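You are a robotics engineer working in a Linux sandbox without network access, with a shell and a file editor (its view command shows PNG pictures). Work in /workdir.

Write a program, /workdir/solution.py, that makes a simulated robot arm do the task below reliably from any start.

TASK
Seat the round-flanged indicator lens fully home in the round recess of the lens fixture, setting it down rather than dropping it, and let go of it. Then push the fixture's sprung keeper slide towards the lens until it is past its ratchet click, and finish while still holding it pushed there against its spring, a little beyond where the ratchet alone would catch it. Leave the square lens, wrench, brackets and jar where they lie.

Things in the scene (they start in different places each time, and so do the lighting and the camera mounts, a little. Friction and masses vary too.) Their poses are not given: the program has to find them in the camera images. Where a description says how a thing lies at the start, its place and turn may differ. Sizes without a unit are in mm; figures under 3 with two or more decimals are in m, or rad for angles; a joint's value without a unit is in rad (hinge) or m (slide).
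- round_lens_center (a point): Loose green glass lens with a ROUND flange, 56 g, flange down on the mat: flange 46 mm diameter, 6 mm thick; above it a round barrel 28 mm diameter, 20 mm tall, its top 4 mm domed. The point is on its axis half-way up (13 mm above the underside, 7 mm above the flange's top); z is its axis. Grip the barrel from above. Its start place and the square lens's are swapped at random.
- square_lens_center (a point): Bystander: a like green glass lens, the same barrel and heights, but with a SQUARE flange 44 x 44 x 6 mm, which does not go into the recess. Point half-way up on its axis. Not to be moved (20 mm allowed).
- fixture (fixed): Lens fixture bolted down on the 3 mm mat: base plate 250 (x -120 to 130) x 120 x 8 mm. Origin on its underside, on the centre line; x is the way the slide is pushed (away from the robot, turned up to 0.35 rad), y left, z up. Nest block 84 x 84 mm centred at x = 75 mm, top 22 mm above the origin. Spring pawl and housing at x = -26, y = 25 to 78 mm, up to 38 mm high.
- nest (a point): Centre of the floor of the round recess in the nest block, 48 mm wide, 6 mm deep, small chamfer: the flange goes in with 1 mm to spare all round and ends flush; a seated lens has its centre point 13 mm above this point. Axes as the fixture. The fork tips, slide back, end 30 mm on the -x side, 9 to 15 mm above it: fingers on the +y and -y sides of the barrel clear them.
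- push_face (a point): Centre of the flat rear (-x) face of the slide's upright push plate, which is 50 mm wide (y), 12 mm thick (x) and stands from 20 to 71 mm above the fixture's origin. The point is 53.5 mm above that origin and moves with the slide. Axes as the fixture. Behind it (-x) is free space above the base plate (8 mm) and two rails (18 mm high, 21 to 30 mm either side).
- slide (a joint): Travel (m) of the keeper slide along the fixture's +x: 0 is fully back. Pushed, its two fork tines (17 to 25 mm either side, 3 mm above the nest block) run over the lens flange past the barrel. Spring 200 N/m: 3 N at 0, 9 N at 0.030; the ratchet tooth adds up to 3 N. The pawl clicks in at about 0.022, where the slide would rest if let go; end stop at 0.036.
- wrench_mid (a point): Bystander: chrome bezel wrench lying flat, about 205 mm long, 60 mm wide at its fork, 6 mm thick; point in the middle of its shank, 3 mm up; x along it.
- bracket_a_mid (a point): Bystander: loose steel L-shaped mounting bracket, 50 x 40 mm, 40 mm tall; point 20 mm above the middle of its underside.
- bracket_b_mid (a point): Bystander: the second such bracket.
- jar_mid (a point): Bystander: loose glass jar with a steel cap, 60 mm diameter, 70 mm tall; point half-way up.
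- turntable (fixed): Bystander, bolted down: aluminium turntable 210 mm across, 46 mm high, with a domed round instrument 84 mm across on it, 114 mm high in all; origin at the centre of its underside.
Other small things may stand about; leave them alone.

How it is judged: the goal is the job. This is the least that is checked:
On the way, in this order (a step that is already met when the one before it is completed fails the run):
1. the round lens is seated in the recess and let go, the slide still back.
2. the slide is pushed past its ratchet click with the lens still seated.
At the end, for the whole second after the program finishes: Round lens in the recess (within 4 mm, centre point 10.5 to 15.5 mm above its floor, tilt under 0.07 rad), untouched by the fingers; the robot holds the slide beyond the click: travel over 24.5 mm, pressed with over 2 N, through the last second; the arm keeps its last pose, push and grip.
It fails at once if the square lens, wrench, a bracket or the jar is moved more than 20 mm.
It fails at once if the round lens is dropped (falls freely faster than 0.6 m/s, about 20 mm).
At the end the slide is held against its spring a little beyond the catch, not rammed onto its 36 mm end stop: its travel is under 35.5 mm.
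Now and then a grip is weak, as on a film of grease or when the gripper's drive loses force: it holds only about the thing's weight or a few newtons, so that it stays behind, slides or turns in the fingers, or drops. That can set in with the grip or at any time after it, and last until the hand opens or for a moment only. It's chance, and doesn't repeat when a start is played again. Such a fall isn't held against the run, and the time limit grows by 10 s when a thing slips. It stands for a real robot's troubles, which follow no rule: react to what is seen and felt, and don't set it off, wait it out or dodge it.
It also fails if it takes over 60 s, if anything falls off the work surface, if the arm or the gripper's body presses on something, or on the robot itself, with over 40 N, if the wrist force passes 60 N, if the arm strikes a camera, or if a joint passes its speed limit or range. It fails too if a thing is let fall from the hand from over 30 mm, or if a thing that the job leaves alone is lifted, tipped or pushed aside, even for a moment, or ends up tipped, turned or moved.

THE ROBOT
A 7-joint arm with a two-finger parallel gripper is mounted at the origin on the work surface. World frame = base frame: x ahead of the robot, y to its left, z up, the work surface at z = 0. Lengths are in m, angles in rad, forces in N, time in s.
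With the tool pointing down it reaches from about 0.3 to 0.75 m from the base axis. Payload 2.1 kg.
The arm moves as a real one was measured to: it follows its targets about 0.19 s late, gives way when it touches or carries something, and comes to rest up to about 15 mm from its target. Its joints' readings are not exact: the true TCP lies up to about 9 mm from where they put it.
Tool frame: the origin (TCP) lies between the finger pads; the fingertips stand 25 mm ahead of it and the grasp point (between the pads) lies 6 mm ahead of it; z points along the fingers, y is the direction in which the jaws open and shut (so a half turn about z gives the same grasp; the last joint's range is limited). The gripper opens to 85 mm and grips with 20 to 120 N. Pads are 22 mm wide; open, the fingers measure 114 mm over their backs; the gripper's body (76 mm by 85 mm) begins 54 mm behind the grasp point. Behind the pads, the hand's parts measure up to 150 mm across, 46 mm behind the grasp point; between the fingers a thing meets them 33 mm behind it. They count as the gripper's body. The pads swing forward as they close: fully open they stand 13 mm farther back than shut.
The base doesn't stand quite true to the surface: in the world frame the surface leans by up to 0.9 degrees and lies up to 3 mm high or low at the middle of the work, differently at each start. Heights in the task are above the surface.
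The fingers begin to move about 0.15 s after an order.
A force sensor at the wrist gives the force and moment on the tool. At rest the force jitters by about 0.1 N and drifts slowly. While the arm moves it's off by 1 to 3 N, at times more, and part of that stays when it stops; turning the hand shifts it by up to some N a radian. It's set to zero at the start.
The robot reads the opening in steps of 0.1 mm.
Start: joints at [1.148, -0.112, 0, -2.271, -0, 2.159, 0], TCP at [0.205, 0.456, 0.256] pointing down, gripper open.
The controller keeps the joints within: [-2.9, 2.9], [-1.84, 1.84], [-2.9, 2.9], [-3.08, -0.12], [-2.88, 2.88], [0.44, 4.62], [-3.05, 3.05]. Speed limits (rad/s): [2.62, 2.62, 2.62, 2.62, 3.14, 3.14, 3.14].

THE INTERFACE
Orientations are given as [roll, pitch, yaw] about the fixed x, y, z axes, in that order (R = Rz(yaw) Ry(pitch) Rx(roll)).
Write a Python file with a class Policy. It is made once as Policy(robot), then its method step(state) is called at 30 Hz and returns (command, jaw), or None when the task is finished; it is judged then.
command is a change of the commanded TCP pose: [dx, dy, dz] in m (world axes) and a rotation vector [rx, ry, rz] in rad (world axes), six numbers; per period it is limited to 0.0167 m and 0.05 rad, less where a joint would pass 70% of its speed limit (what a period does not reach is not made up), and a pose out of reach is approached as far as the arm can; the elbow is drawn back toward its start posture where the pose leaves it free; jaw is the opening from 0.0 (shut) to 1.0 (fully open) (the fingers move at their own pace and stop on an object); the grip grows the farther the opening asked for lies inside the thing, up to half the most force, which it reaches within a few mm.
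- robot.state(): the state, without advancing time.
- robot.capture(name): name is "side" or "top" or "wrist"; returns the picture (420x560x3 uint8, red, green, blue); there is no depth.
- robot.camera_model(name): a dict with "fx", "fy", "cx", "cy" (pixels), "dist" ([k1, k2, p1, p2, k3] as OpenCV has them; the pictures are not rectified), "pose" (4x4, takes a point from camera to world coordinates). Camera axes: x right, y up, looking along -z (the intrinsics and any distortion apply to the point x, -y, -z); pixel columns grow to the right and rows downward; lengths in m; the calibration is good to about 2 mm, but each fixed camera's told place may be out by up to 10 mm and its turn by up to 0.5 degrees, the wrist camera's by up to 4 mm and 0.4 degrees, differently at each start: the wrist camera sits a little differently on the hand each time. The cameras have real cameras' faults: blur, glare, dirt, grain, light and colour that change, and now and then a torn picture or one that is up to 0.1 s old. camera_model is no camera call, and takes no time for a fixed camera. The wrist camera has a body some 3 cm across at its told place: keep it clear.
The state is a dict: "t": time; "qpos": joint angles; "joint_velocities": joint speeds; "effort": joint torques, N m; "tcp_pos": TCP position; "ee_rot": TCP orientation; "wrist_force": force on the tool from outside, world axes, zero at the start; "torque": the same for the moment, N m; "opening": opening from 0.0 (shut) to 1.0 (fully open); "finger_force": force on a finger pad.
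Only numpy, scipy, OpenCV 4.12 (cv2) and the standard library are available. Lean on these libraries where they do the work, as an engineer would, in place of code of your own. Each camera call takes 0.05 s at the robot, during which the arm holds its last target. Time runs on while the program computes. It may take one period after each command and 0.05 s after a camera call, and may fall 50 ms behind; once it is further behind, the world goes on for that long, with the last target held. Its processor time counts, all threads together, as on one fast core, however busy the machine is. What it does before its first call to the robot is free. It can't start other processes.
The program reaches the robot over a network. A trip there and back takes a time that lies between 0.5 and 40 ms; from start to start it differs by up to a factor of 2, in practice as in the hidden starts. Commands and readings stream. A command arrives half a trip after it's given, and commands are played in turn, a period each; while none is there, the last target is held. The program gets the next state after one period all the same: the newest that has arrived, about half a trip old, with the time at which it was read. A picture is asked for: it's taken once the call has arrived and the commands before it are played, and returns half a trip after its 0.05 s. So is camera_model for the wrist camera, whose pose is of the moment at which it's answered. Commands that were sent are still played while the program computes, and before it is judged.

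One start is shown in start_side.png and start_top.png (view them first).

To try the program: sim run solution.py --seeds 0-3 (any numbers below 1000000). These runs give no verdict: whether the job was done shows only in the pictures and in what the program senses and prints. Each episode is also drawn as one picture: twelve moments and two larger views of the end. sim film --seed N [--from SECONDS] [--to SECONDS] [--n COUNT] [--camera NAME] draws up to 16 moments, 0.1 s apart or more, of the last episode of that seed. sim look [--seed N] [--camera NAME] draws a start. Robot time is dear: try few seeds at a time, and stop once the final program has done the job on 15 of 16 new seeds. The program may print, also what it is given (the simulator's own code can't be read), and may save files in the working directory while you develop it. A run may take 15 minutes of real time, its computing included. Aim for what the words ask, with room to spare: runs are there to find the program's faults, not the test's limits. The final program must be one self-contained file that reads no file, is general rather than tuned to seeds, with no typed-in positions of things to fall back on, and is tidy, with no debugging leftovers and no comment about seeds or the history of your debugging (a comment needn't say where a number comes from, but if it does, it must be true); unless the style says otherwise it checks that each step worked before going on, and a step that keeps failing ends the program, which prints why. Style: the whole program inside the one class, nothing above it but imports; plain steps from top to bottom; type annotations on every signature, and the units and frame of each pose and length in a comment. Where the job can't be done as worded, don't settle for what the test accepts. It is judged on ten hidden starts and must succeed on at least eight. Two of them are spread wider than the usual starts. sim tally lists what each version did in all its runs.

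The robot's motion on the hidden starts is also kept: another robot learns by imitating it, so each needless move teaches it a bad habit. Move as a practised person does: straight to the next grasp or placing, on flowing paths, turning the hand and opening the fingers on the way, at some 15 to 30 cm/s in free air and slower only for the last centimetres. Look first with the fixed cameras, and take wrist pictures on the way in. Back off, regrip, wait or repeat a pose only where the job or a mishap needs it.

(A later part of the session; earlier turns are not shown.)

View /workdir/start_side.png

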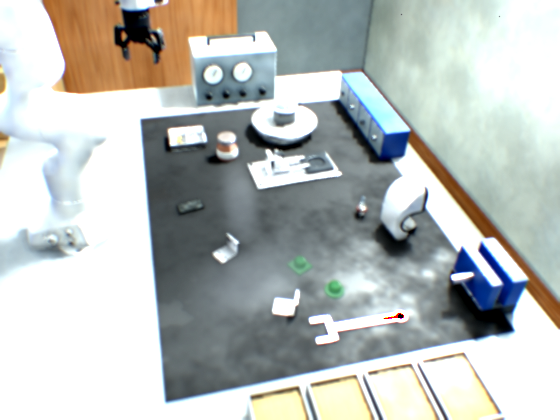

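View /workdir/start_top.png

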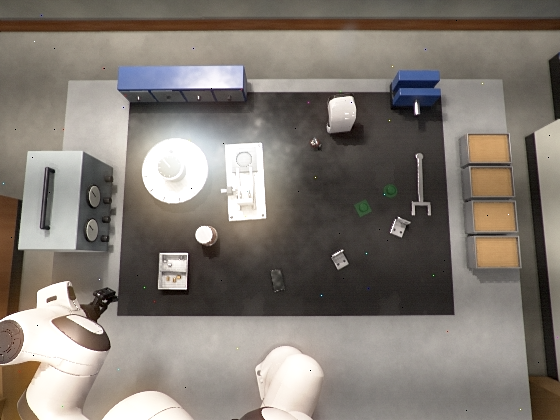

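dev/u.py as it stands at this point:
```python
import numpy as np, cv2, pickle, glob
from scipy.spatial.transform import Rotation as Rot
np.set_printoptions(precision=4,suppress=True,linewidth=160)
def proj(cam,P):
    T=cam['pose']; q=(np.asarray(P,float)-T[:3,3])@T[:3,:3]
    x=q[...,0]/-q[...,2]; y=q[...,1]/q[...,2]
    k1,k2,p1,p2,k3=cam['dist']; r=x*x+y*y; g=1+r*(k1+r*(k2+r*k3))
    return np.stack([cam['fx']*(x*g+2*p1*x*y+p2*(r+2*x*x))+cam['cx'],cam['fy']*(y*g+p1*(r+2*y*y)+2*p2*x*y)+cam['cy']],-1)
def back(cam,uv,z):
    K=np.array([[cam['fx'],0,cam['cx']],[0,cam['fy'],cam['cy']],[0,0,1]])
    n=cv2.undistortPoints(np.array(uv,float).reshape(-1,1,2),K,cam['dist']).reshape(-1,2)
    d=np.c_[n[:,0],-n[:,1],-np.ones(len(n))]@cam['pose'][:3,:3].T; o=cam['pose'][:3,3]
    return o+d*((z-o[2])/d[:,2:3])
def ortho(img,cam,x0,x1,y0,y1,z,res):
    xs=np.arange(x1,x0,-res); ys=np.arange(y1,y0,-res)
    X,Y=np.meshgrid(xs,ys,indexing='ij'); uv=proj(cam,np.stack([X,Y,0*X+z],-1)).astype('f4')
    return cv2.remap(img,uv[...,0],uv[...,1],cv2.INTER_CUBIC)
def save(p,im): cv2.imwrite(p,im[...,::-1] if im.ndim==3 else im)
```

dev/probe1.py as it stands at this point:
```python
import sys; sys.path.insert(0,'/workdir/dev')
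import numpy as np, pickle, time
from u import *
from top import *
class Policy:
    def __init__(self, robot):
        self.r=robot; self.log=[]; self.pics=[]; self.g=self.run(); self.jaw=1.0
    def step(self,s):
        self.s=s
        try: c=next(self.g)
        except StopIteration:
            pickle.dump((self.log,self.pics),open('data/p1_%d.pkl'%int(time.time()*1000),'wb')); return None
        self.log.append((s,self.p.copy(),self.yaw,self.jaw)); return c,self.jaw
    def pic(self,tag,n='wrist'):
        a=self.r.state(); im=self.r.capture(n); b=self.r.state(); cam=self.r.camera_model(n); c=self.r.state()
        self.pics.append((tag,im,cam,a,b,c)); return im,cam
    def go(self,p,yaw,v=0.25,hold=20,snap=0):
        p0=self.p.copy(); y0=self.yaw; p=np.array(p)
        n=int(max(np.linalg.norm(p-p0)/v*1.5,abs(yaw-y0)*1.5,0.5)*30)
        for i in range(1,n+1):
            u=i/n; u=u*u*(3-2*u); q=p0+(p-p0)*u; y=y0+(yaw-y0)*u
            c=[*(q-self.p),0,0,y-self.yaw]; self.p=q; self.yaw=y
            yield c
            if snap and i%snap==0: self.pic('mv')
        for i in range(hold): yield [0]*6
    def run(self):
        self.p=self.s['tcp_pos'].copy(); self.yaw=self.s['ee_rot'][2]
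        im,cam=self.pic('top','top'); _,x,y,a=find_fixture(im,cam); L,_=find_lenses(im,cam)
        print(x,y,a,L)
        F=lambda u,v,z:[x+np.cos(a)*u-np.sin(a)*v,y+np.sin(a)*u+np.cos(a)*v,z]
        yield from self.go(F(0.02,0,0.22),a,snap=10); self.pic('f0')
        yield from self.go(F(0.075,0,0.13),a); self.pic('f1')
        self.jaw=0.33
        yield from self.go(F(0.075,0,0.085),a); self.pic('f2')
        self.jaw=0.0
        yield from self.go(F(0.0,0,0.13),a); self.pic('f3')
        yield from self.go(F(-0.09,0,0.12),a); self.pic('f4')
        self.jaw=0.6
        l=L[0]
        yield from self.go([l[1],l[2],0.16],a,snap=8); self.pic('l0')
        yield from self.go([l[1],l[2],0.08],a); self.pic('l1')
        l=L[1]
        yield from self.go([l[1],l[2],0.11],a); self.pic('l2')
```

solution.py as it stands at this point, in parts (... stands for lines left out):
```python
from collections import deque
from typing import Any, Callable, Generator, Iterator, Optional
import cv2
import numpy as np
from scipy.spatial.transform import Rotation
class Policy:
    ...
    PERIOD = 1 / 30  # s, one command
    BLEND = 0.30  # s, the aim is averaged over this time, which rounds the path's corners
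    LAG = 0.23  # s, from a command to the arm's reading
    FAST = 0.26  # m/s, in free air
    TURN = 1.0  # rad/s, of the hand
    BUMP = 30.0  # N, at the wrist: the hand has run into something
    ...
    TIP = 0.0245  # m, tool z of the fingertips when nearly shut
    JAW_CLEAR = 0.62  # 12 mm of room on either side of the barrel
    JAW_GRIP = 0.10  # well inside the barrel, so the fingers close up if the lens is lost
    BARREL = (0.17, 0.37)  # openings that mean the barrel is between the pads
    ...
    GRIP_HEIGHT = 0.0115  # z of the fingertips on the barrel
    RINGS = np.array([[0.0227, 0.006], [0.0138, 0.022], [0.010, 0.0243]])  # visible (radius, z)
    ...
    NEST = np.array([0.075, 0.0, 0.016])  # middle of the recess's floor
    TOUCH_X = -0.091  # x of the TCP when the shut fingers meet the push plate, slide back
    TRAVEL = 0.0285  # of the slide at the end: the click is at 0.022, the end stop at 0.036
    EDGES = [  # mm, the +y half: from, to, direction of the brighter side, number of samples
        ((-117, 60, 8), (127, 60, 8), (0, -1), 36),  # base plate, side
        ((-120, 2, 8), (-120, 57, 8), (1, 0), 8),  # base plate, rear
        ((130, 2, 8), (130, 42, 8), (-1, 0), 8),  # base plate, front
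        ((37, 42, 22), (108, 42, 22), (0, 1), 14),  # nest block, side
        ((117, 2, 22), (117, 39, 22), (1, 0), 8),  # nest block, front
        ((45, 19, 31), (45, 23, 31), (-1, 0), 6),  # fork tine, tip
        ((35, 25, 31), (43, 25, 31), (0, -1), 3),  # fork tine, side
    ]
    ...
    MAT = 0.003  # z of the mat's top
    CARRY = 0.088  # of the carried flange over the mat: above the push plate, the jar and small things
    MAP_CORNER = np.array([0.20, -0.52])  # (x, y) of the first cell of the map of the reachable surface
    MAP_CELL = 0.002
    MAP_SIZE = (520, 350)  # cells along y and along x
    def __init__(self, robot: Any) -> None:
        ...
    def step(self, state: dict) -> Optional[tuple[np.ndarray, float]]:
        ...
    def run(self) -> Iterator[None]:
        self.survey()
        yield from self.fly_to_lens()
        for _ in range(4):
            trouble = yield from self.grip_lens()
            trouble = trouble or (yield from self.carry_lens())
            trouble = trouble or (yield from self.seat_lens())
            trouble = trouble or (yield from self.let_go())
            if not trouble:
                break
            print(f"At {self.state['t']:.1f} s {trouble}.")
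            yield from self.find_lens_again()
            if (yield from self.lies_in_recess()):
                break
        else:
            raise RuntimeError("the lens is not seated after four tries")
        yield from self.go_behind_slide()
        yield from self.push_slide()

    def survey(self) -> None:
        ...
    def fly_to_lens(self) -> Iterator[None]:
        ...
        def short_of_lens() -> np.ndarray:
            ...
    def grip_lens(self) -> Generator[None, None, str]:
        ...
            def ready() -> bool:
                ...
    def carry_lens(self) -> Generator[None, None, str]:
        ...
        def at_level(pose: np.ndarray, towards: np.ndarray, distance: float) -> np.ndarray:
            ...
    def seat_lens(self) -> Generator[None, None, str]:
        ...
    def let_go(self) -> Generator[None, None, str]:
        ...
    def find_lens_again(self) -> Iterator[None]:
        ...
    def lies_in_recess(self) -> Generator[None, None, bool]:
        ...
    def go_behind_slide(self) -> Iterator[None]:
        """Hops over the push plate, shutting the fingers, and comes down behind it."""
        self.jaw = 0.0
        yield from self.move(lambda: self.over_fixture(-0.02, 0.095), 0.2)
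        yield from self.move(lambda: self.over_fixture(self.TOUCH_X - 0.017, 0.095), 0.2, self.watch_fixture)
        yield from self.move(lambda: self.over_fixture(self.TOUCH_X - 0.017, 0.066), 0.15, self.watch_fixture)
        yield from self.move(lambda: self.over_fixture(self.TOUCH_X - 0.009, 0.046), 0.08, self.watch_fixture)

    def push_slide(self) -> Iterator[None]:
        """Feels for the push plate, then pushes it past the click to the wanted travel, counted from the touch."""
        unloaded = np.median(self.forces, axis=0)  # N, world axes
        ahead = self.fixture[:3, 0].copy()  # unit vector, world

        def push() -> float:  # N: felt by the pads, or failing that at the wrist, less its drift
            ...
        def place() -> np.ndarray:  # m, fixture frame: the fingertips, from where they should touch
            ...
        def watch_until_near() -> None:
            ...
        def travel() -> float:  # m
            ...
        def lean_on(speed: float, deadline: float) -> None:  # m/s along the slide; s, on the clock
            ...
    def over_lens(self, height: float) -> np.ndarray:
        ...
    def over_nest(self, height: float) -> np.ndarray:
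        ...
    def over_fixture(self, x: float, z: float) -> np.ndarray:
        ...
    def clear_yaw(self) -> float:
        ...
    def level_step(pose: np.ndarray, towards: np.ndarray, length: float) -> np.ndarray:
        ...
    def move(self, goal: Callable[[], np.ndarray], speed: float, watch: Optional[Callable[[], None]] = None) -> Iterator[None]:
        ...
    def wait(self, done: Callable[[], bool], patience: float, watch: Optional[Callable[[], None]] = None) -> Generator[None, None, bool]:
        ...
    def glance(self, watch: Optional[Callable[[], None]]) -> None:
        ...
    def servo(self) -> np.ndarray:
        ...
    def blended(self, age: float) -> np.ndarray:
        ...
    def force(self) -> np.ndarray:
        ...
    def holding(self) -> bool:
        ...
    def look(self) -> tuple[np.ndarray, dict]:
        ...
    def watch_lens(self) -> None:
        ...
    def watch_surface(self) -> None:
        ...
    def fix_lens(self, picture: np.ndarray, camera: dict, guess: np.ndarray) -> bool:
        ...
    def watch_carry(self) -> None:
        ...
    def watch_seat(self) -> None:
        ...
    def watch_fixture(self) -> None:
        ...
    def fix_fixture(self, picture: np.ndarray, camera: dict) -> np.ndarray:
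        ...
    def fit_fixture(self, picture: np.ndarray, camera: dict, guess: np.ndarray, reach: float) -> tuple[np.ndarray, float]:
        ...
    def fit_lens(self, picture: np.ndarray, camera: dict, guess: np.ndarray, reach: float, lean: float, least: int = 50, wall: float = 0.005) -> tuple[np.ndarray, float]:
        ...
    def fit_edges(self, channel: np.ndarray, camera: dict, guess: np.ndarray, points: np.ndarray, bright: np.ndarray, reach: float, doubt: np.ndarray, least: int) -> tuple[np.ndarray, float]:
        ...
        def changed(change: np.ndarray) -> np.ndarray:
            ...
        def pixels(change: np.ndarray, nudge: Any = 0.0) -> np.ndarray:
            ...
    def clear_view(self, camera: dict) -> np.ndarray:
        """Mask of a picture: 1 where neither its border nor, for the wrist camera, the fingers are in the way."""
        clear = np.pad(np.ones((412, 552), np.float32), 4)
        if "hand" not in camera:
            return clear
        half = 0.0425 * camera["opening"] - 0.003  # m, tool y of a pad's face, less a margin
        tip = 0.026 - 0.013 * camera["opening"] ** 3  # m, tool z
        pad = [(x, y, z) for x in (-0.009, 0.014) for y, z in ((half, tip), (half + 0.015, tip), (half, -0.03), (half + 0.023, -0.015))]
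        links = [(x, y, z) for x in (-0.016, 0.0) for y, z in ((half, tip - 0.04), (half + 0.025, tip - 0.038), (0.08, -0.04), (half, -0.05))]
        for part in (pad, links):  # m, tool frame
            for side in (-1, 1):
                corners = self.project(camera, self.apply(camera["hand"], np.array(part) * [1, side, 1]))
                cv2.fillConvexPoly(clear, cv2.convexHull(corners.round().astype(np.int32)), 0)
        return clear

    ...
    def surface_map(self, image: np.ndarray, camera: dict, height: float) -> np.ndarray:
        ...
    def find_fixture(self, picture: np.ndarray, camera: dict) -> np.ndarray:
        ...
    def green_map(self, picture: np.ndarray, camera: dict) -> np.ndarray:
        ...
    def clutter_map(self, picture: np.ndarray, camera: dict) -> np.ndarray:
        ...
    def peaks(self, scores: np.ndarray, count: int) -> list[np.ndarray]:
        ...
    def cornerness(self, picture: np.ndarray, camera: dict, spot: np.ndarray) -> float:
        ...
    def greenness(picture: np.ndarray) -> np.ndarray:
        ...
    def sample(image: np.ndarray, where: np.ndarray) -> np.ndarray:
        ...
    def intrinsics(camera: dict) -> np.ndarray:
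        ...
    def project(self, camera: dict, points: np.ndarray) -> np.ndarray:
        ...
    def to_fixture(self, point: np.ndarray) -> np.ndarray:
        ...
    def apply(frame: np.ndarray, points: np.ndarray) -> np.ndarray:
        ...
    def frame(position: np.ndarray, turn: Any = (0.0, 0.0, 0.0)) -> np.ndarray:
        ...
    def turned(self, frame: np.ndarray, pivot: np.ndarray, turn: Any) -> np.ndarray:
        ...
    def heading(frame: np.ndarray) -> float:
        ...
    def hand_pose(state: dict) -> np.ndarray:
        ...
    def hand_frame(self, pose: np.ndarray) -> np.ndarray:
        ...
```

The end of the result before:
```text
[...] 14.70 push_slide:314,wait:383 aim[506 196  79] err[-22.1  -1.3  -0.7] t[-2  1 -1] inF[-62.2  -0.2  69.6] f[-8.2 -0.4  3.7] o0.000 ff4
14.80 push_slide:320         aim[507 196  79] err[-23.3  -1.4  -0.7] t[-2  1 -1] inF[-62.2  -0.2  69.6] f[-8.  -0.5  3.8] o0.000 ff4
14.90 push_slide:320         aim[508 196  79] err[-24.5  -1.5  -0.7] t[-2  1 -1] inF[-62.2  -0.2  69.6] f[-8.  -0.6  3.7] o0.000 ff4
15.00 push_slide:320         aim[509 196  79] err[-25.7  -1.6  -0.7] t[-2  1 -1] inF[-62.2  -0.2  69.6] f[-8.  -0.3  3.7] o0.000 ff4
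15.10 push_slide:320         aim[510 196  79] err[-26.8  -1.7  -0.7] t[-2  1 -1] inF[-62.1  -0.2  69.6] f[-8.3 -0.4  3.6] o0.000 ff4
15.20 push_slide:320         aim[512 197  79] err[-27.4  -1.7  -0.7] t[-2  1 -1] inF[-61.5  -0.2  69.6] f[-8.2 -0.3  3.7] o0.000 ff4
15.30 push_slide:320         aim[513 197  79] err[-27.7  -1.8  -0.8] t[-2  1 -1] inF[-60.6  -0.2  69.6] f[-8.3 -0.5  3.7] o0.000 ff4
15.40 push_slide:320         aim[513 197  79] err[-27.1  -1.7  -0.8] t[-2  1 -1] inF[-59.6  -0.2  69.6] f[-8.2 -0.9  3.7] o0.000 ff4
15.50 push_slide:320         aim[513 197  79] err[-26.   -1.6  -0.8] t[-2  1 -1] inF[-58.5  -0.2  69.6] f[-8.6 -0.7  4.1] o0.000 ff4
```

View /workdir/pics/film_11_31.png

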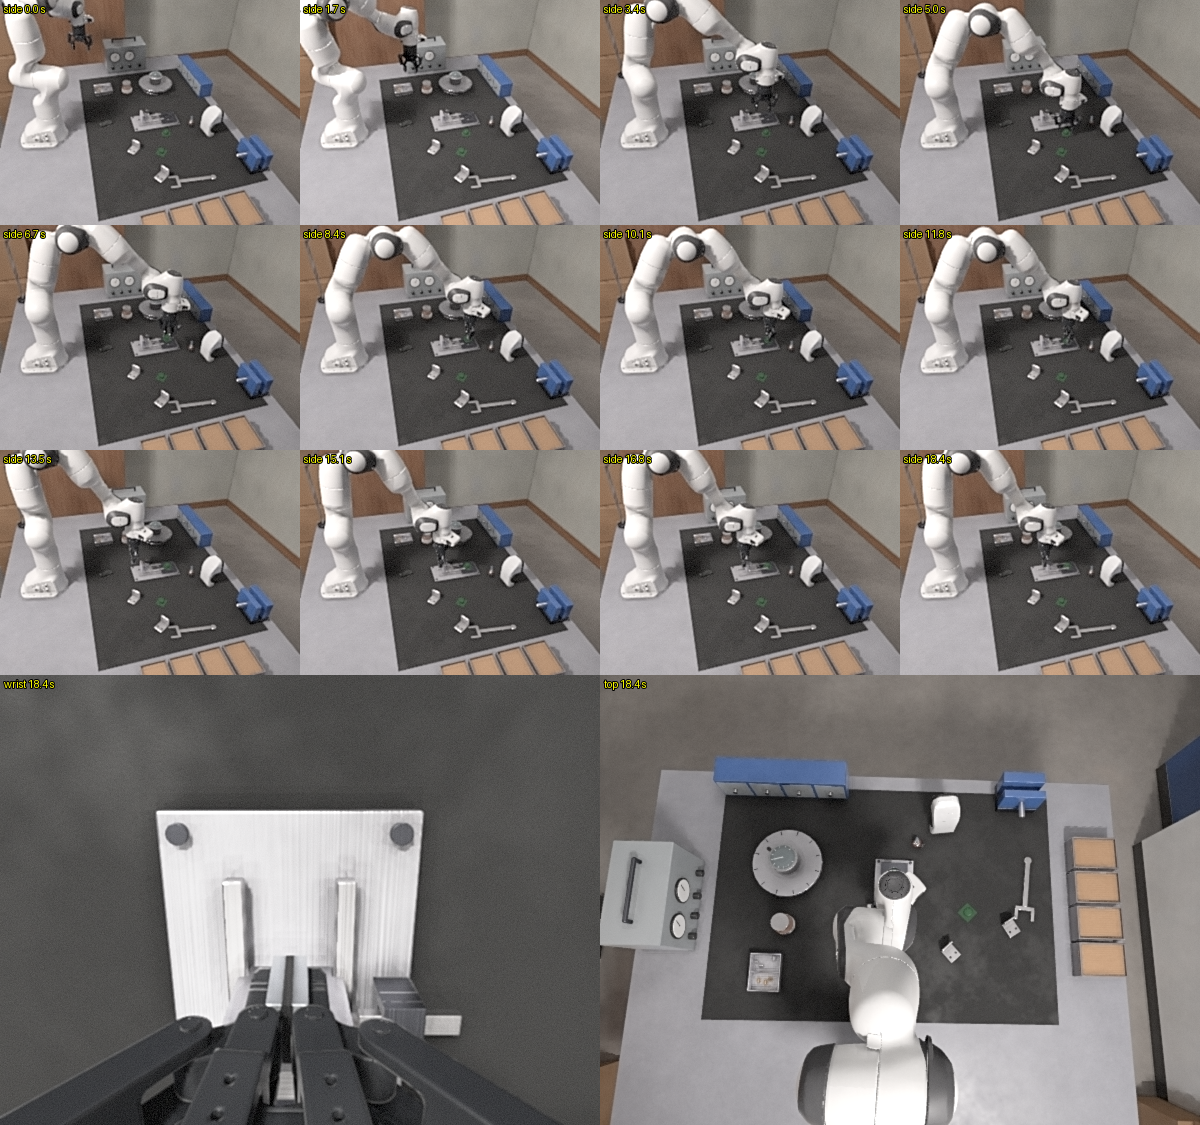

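```bash
cd /workdir; cat > dev/held.py <<'E'
from u import *
import sys,time,os; sys.path.insert(0,'.')
from solution import Policy
P=Policy.__new__(Policy); T=[]
R0=P.RINGS.copy()
for f in sorted(glob.glob('data/old/r_17992144*')+glob.glob('data/old/r_17992146*')+glob.glob('data/old/r_17992147*')+glob.glob('data/r_*')):
    L,V,C,mount,wrist=pickle.load(open(f,'rb'))
    pre=[l['held'] for l in L if l['ph'] and l['ph'][0].startswith('carry')][0]
    k=[i for i,l in enumerate(L) if l['ph'] and l['ph'][0].startswith('let_go')][0]; l=L[k+3]; H=P.hand_frame(P.hand_pose(l['s']))
    truth=(P.apply(l['F'],P.NEST)-H[:3,3])@H[:3,2]
    vs=[v for v in V if v['n']<150 and 'hand' in v['cam'] and v['cam']['opening']<.35][-7:-2]
    out=[]
    for wall,rings in ((.005,R0),(.003,R0),(.005,R0[:2]),(.005,R0[:1]),(.003,R0[:1])):
        P.RINGS=rings; z=[]
        for v in vs:
            c=v['cam']; p,s=P.fit_lens(C[v['i']][1].astype('f4'),c,v['pose'],.004,0,25,wall); z.append(P.apply(np.linalg.inv(c['hand']),p[:3,3])[2])
        out.append((np.median(z)-truth)*1e3)
    print(f[-9:],'truth %.1f pre %+.1f'%(truth*1e3,(pre[2]-truth)*1e3),np.round(out,1))
    P.RINGS=R0; v=vs[-2]; im=C[v['i']][1].astype('f4'); P.fit_lens(im,v['cam'],v['pose'],.004,0,25); fo,px,seen,good,*_=P.dbg; x,y=px.mean(0).astype(int); g=P.greenness(im)[y-65:y+65,x-65:x+65]
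    a=cv2.resize(np.dstack([g*200/np.percentile(g,95)+20]*3).clip(0,255).astype('u1'),None,fx=3.4,fy=3.4,interpolation=cv2.INTER_CUBIC)
    for q in px[seen]: cv2.circle(a,tuple(((q-[x-65,y-65]+.5)*3.4).astype(int)),1,(255,0,0),-1)
    T.append(a)
save('/tmp/m0.png',np.vstack([np.hstack(T[:4]),np.hstack(T[4:8])]))
E
python3 dev/held.py
```

View /tmp/m0.png

```text
63856.pkl truth 35.2 pre -0.5 [ 0.2 -1.3  0.2 -4.8 -6.6]
64815.pkl truth 34.4 pre -0.4 [ 2.3  0.4  2.3 -3.3 -4.7]
65157.pkl truth 34.0 pre +0.8 [ 0.8 -0.8  0.8 -3.7 -6.1]
65274.pkl truth 31.7 pre +3.1 [ 3.6  2.1  3.6 -1.6 -3. ]
57032.pkl truth 34.6 pre -0.2 [ 1.2 -0.4  1.2 -3.5 -5.1]
89215.pkl truth 35.3 pre -1.1 [-0.2 -2.  -0.2 -5.6 -7.6]
19475.pkl truth 33.3 pre +1.5 [ 3.6  1.5  3.6 -2.8 -4.1]
49827.pkl truth 34.7 pre -0.4 [ 3.3  1.1  3.3 -2.8 -4.1]
```

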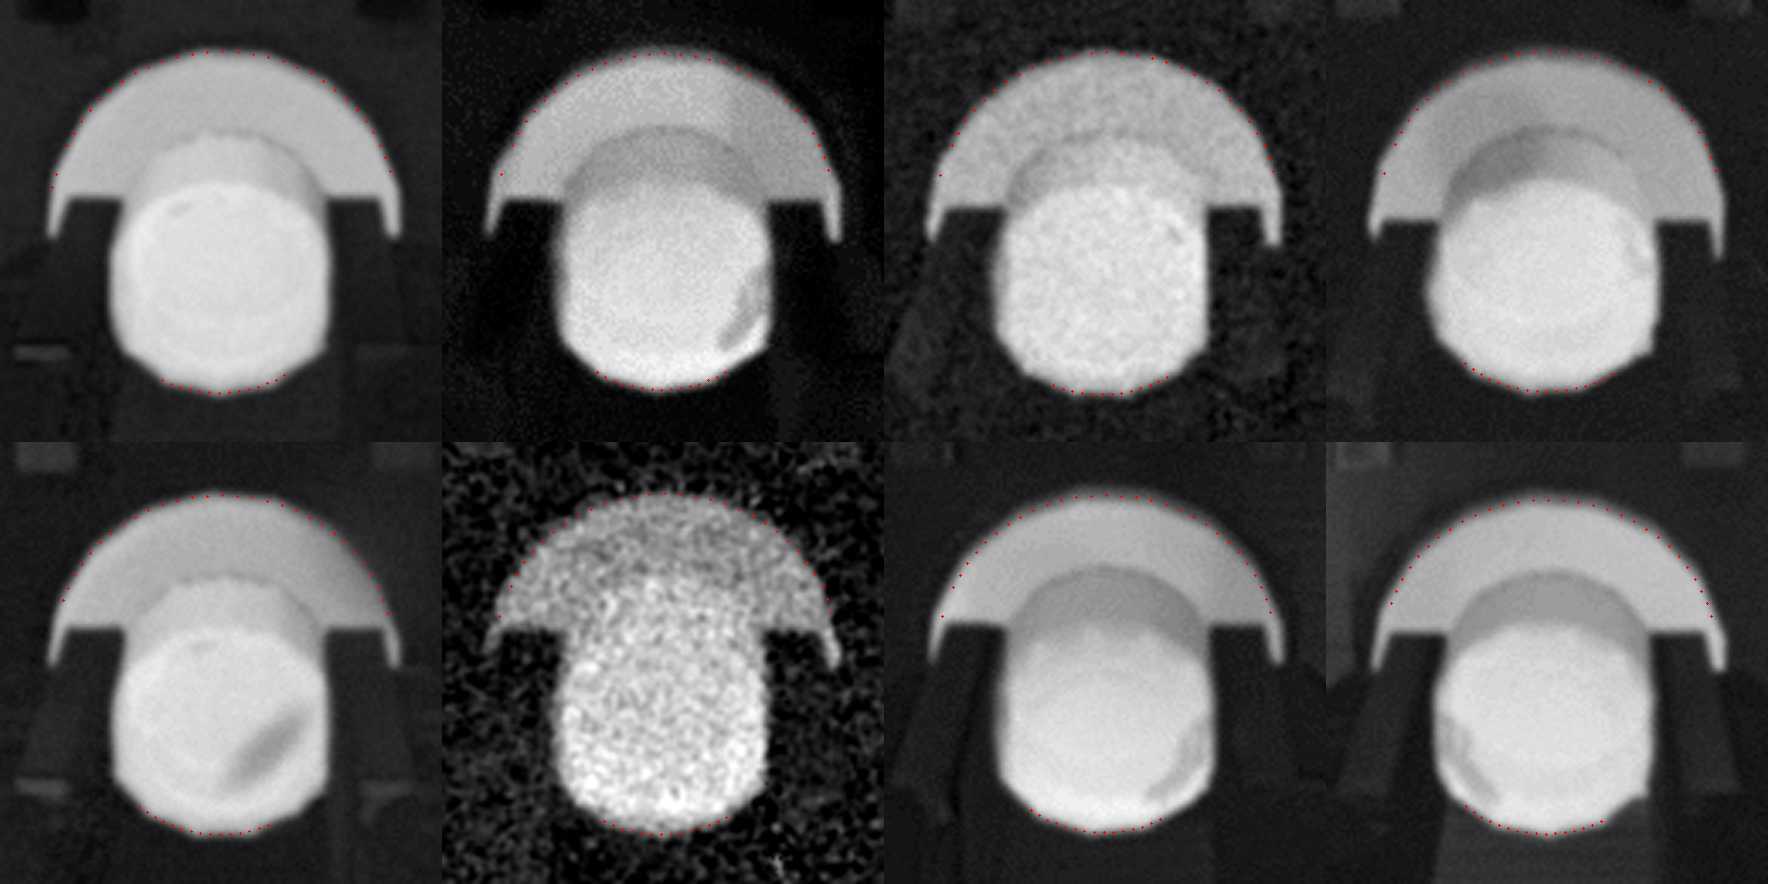

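```bash
cd /workdir; python3 - <<'E'
s=open('solution.py').read()
a="((half, tip), (half + 0.015, tip), (half, -0.03), (half + 0.023, -0.015))"
assert a in s
s=s.replace(a,"((half, tip), (half + 0.008, tip), (half, -0.03), (half + 0.018, -0.015))")
open('solution.py','w').write(s)
E
sed -i 's/((.005,R0),(.003,R0),(.005,R0\[:2\]),(.005,R0\[:1\]),(.003,R0\[:1\]))/((.005,R0),(.004,R0),(.003,R0),(.002,R0))/' dev/held.py; python3 dev/held.py;  python3 - <<'E'
import sys; sys.path.insert(0,'/workdir/dev')
from u import *
for f in sorted(glob.glob('/workdir/data/r_*')):
    L=pickle.load(open(f,'rb'))[0]; ph=[l for l in L if l['ph'] and l['ph'][0].startswith('push_slide')]
    t=[l for l in ph if l['s']['finger_force']>.75][0]; a=t['F'][:3,0]
    print('touch x',(np.linalg.inv(t['F'])@np.r_[t['s']['tcp_pos'],1])[0].round(4),[round((l['s']['tcp_pos']-t['s']['tcp_pos'])@a*1e3,1) for l in ph if len(l['ph'])>1 and 'wait' in l['ph'][1]][::2])
E
```

```text
63856.pkl truth 35.2 pre -0.5 [ 0.1 -0.6 -1.2 -1.8]
64815.pkl truth 34.4 pre -0.4 [ 2.2  0.9  0.2 -0.4]
65157.pkl truth 34.0 pre +0.8 [ 0.6 -0.2 -1.  -1.8]
65274.pkl truth 31.7 pre +3.1 [3.3 2.7 2.1 1.6]
57032.pkl truth 34.6 pre -0.2 [ 1.   0.2 -0.6 -1.2]
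89215.pkl truth 35.3 pre -1.1 [-0.6 -1.4 -2.2 -3. ]
19475.pkl truth 33.3 pre +1.5 [3.5 2.3 1.3 0.4]
49827.pkl truth 34.7 pre -0.4 [2.9 1.9 1.  0.2]
touch x -0.0866 [np.float64(17.9), np.float64(21.1), np.float64(24.5), np.float64(25.8), np.float64(25.8), np.float64(25.8)]
touch x -0.0848 [np.float64(17.0), np.float64(19.3), np.float64(22.8), np.float64(24.7), np.float64(25.1), np.float64(25.1)]
touch x -0.0867 [np.float64(16.9), np.float64(19.5), np.float64(22.8), np.float64(24.3), np.float64(24.5), np.float64(24.5)]
touch x -0.0866 [np.float64(16.7), np.float64(19.4), np.float64(23.0), np.float64(24.5), np.float64(24.7), np.float64(24.7)]
```

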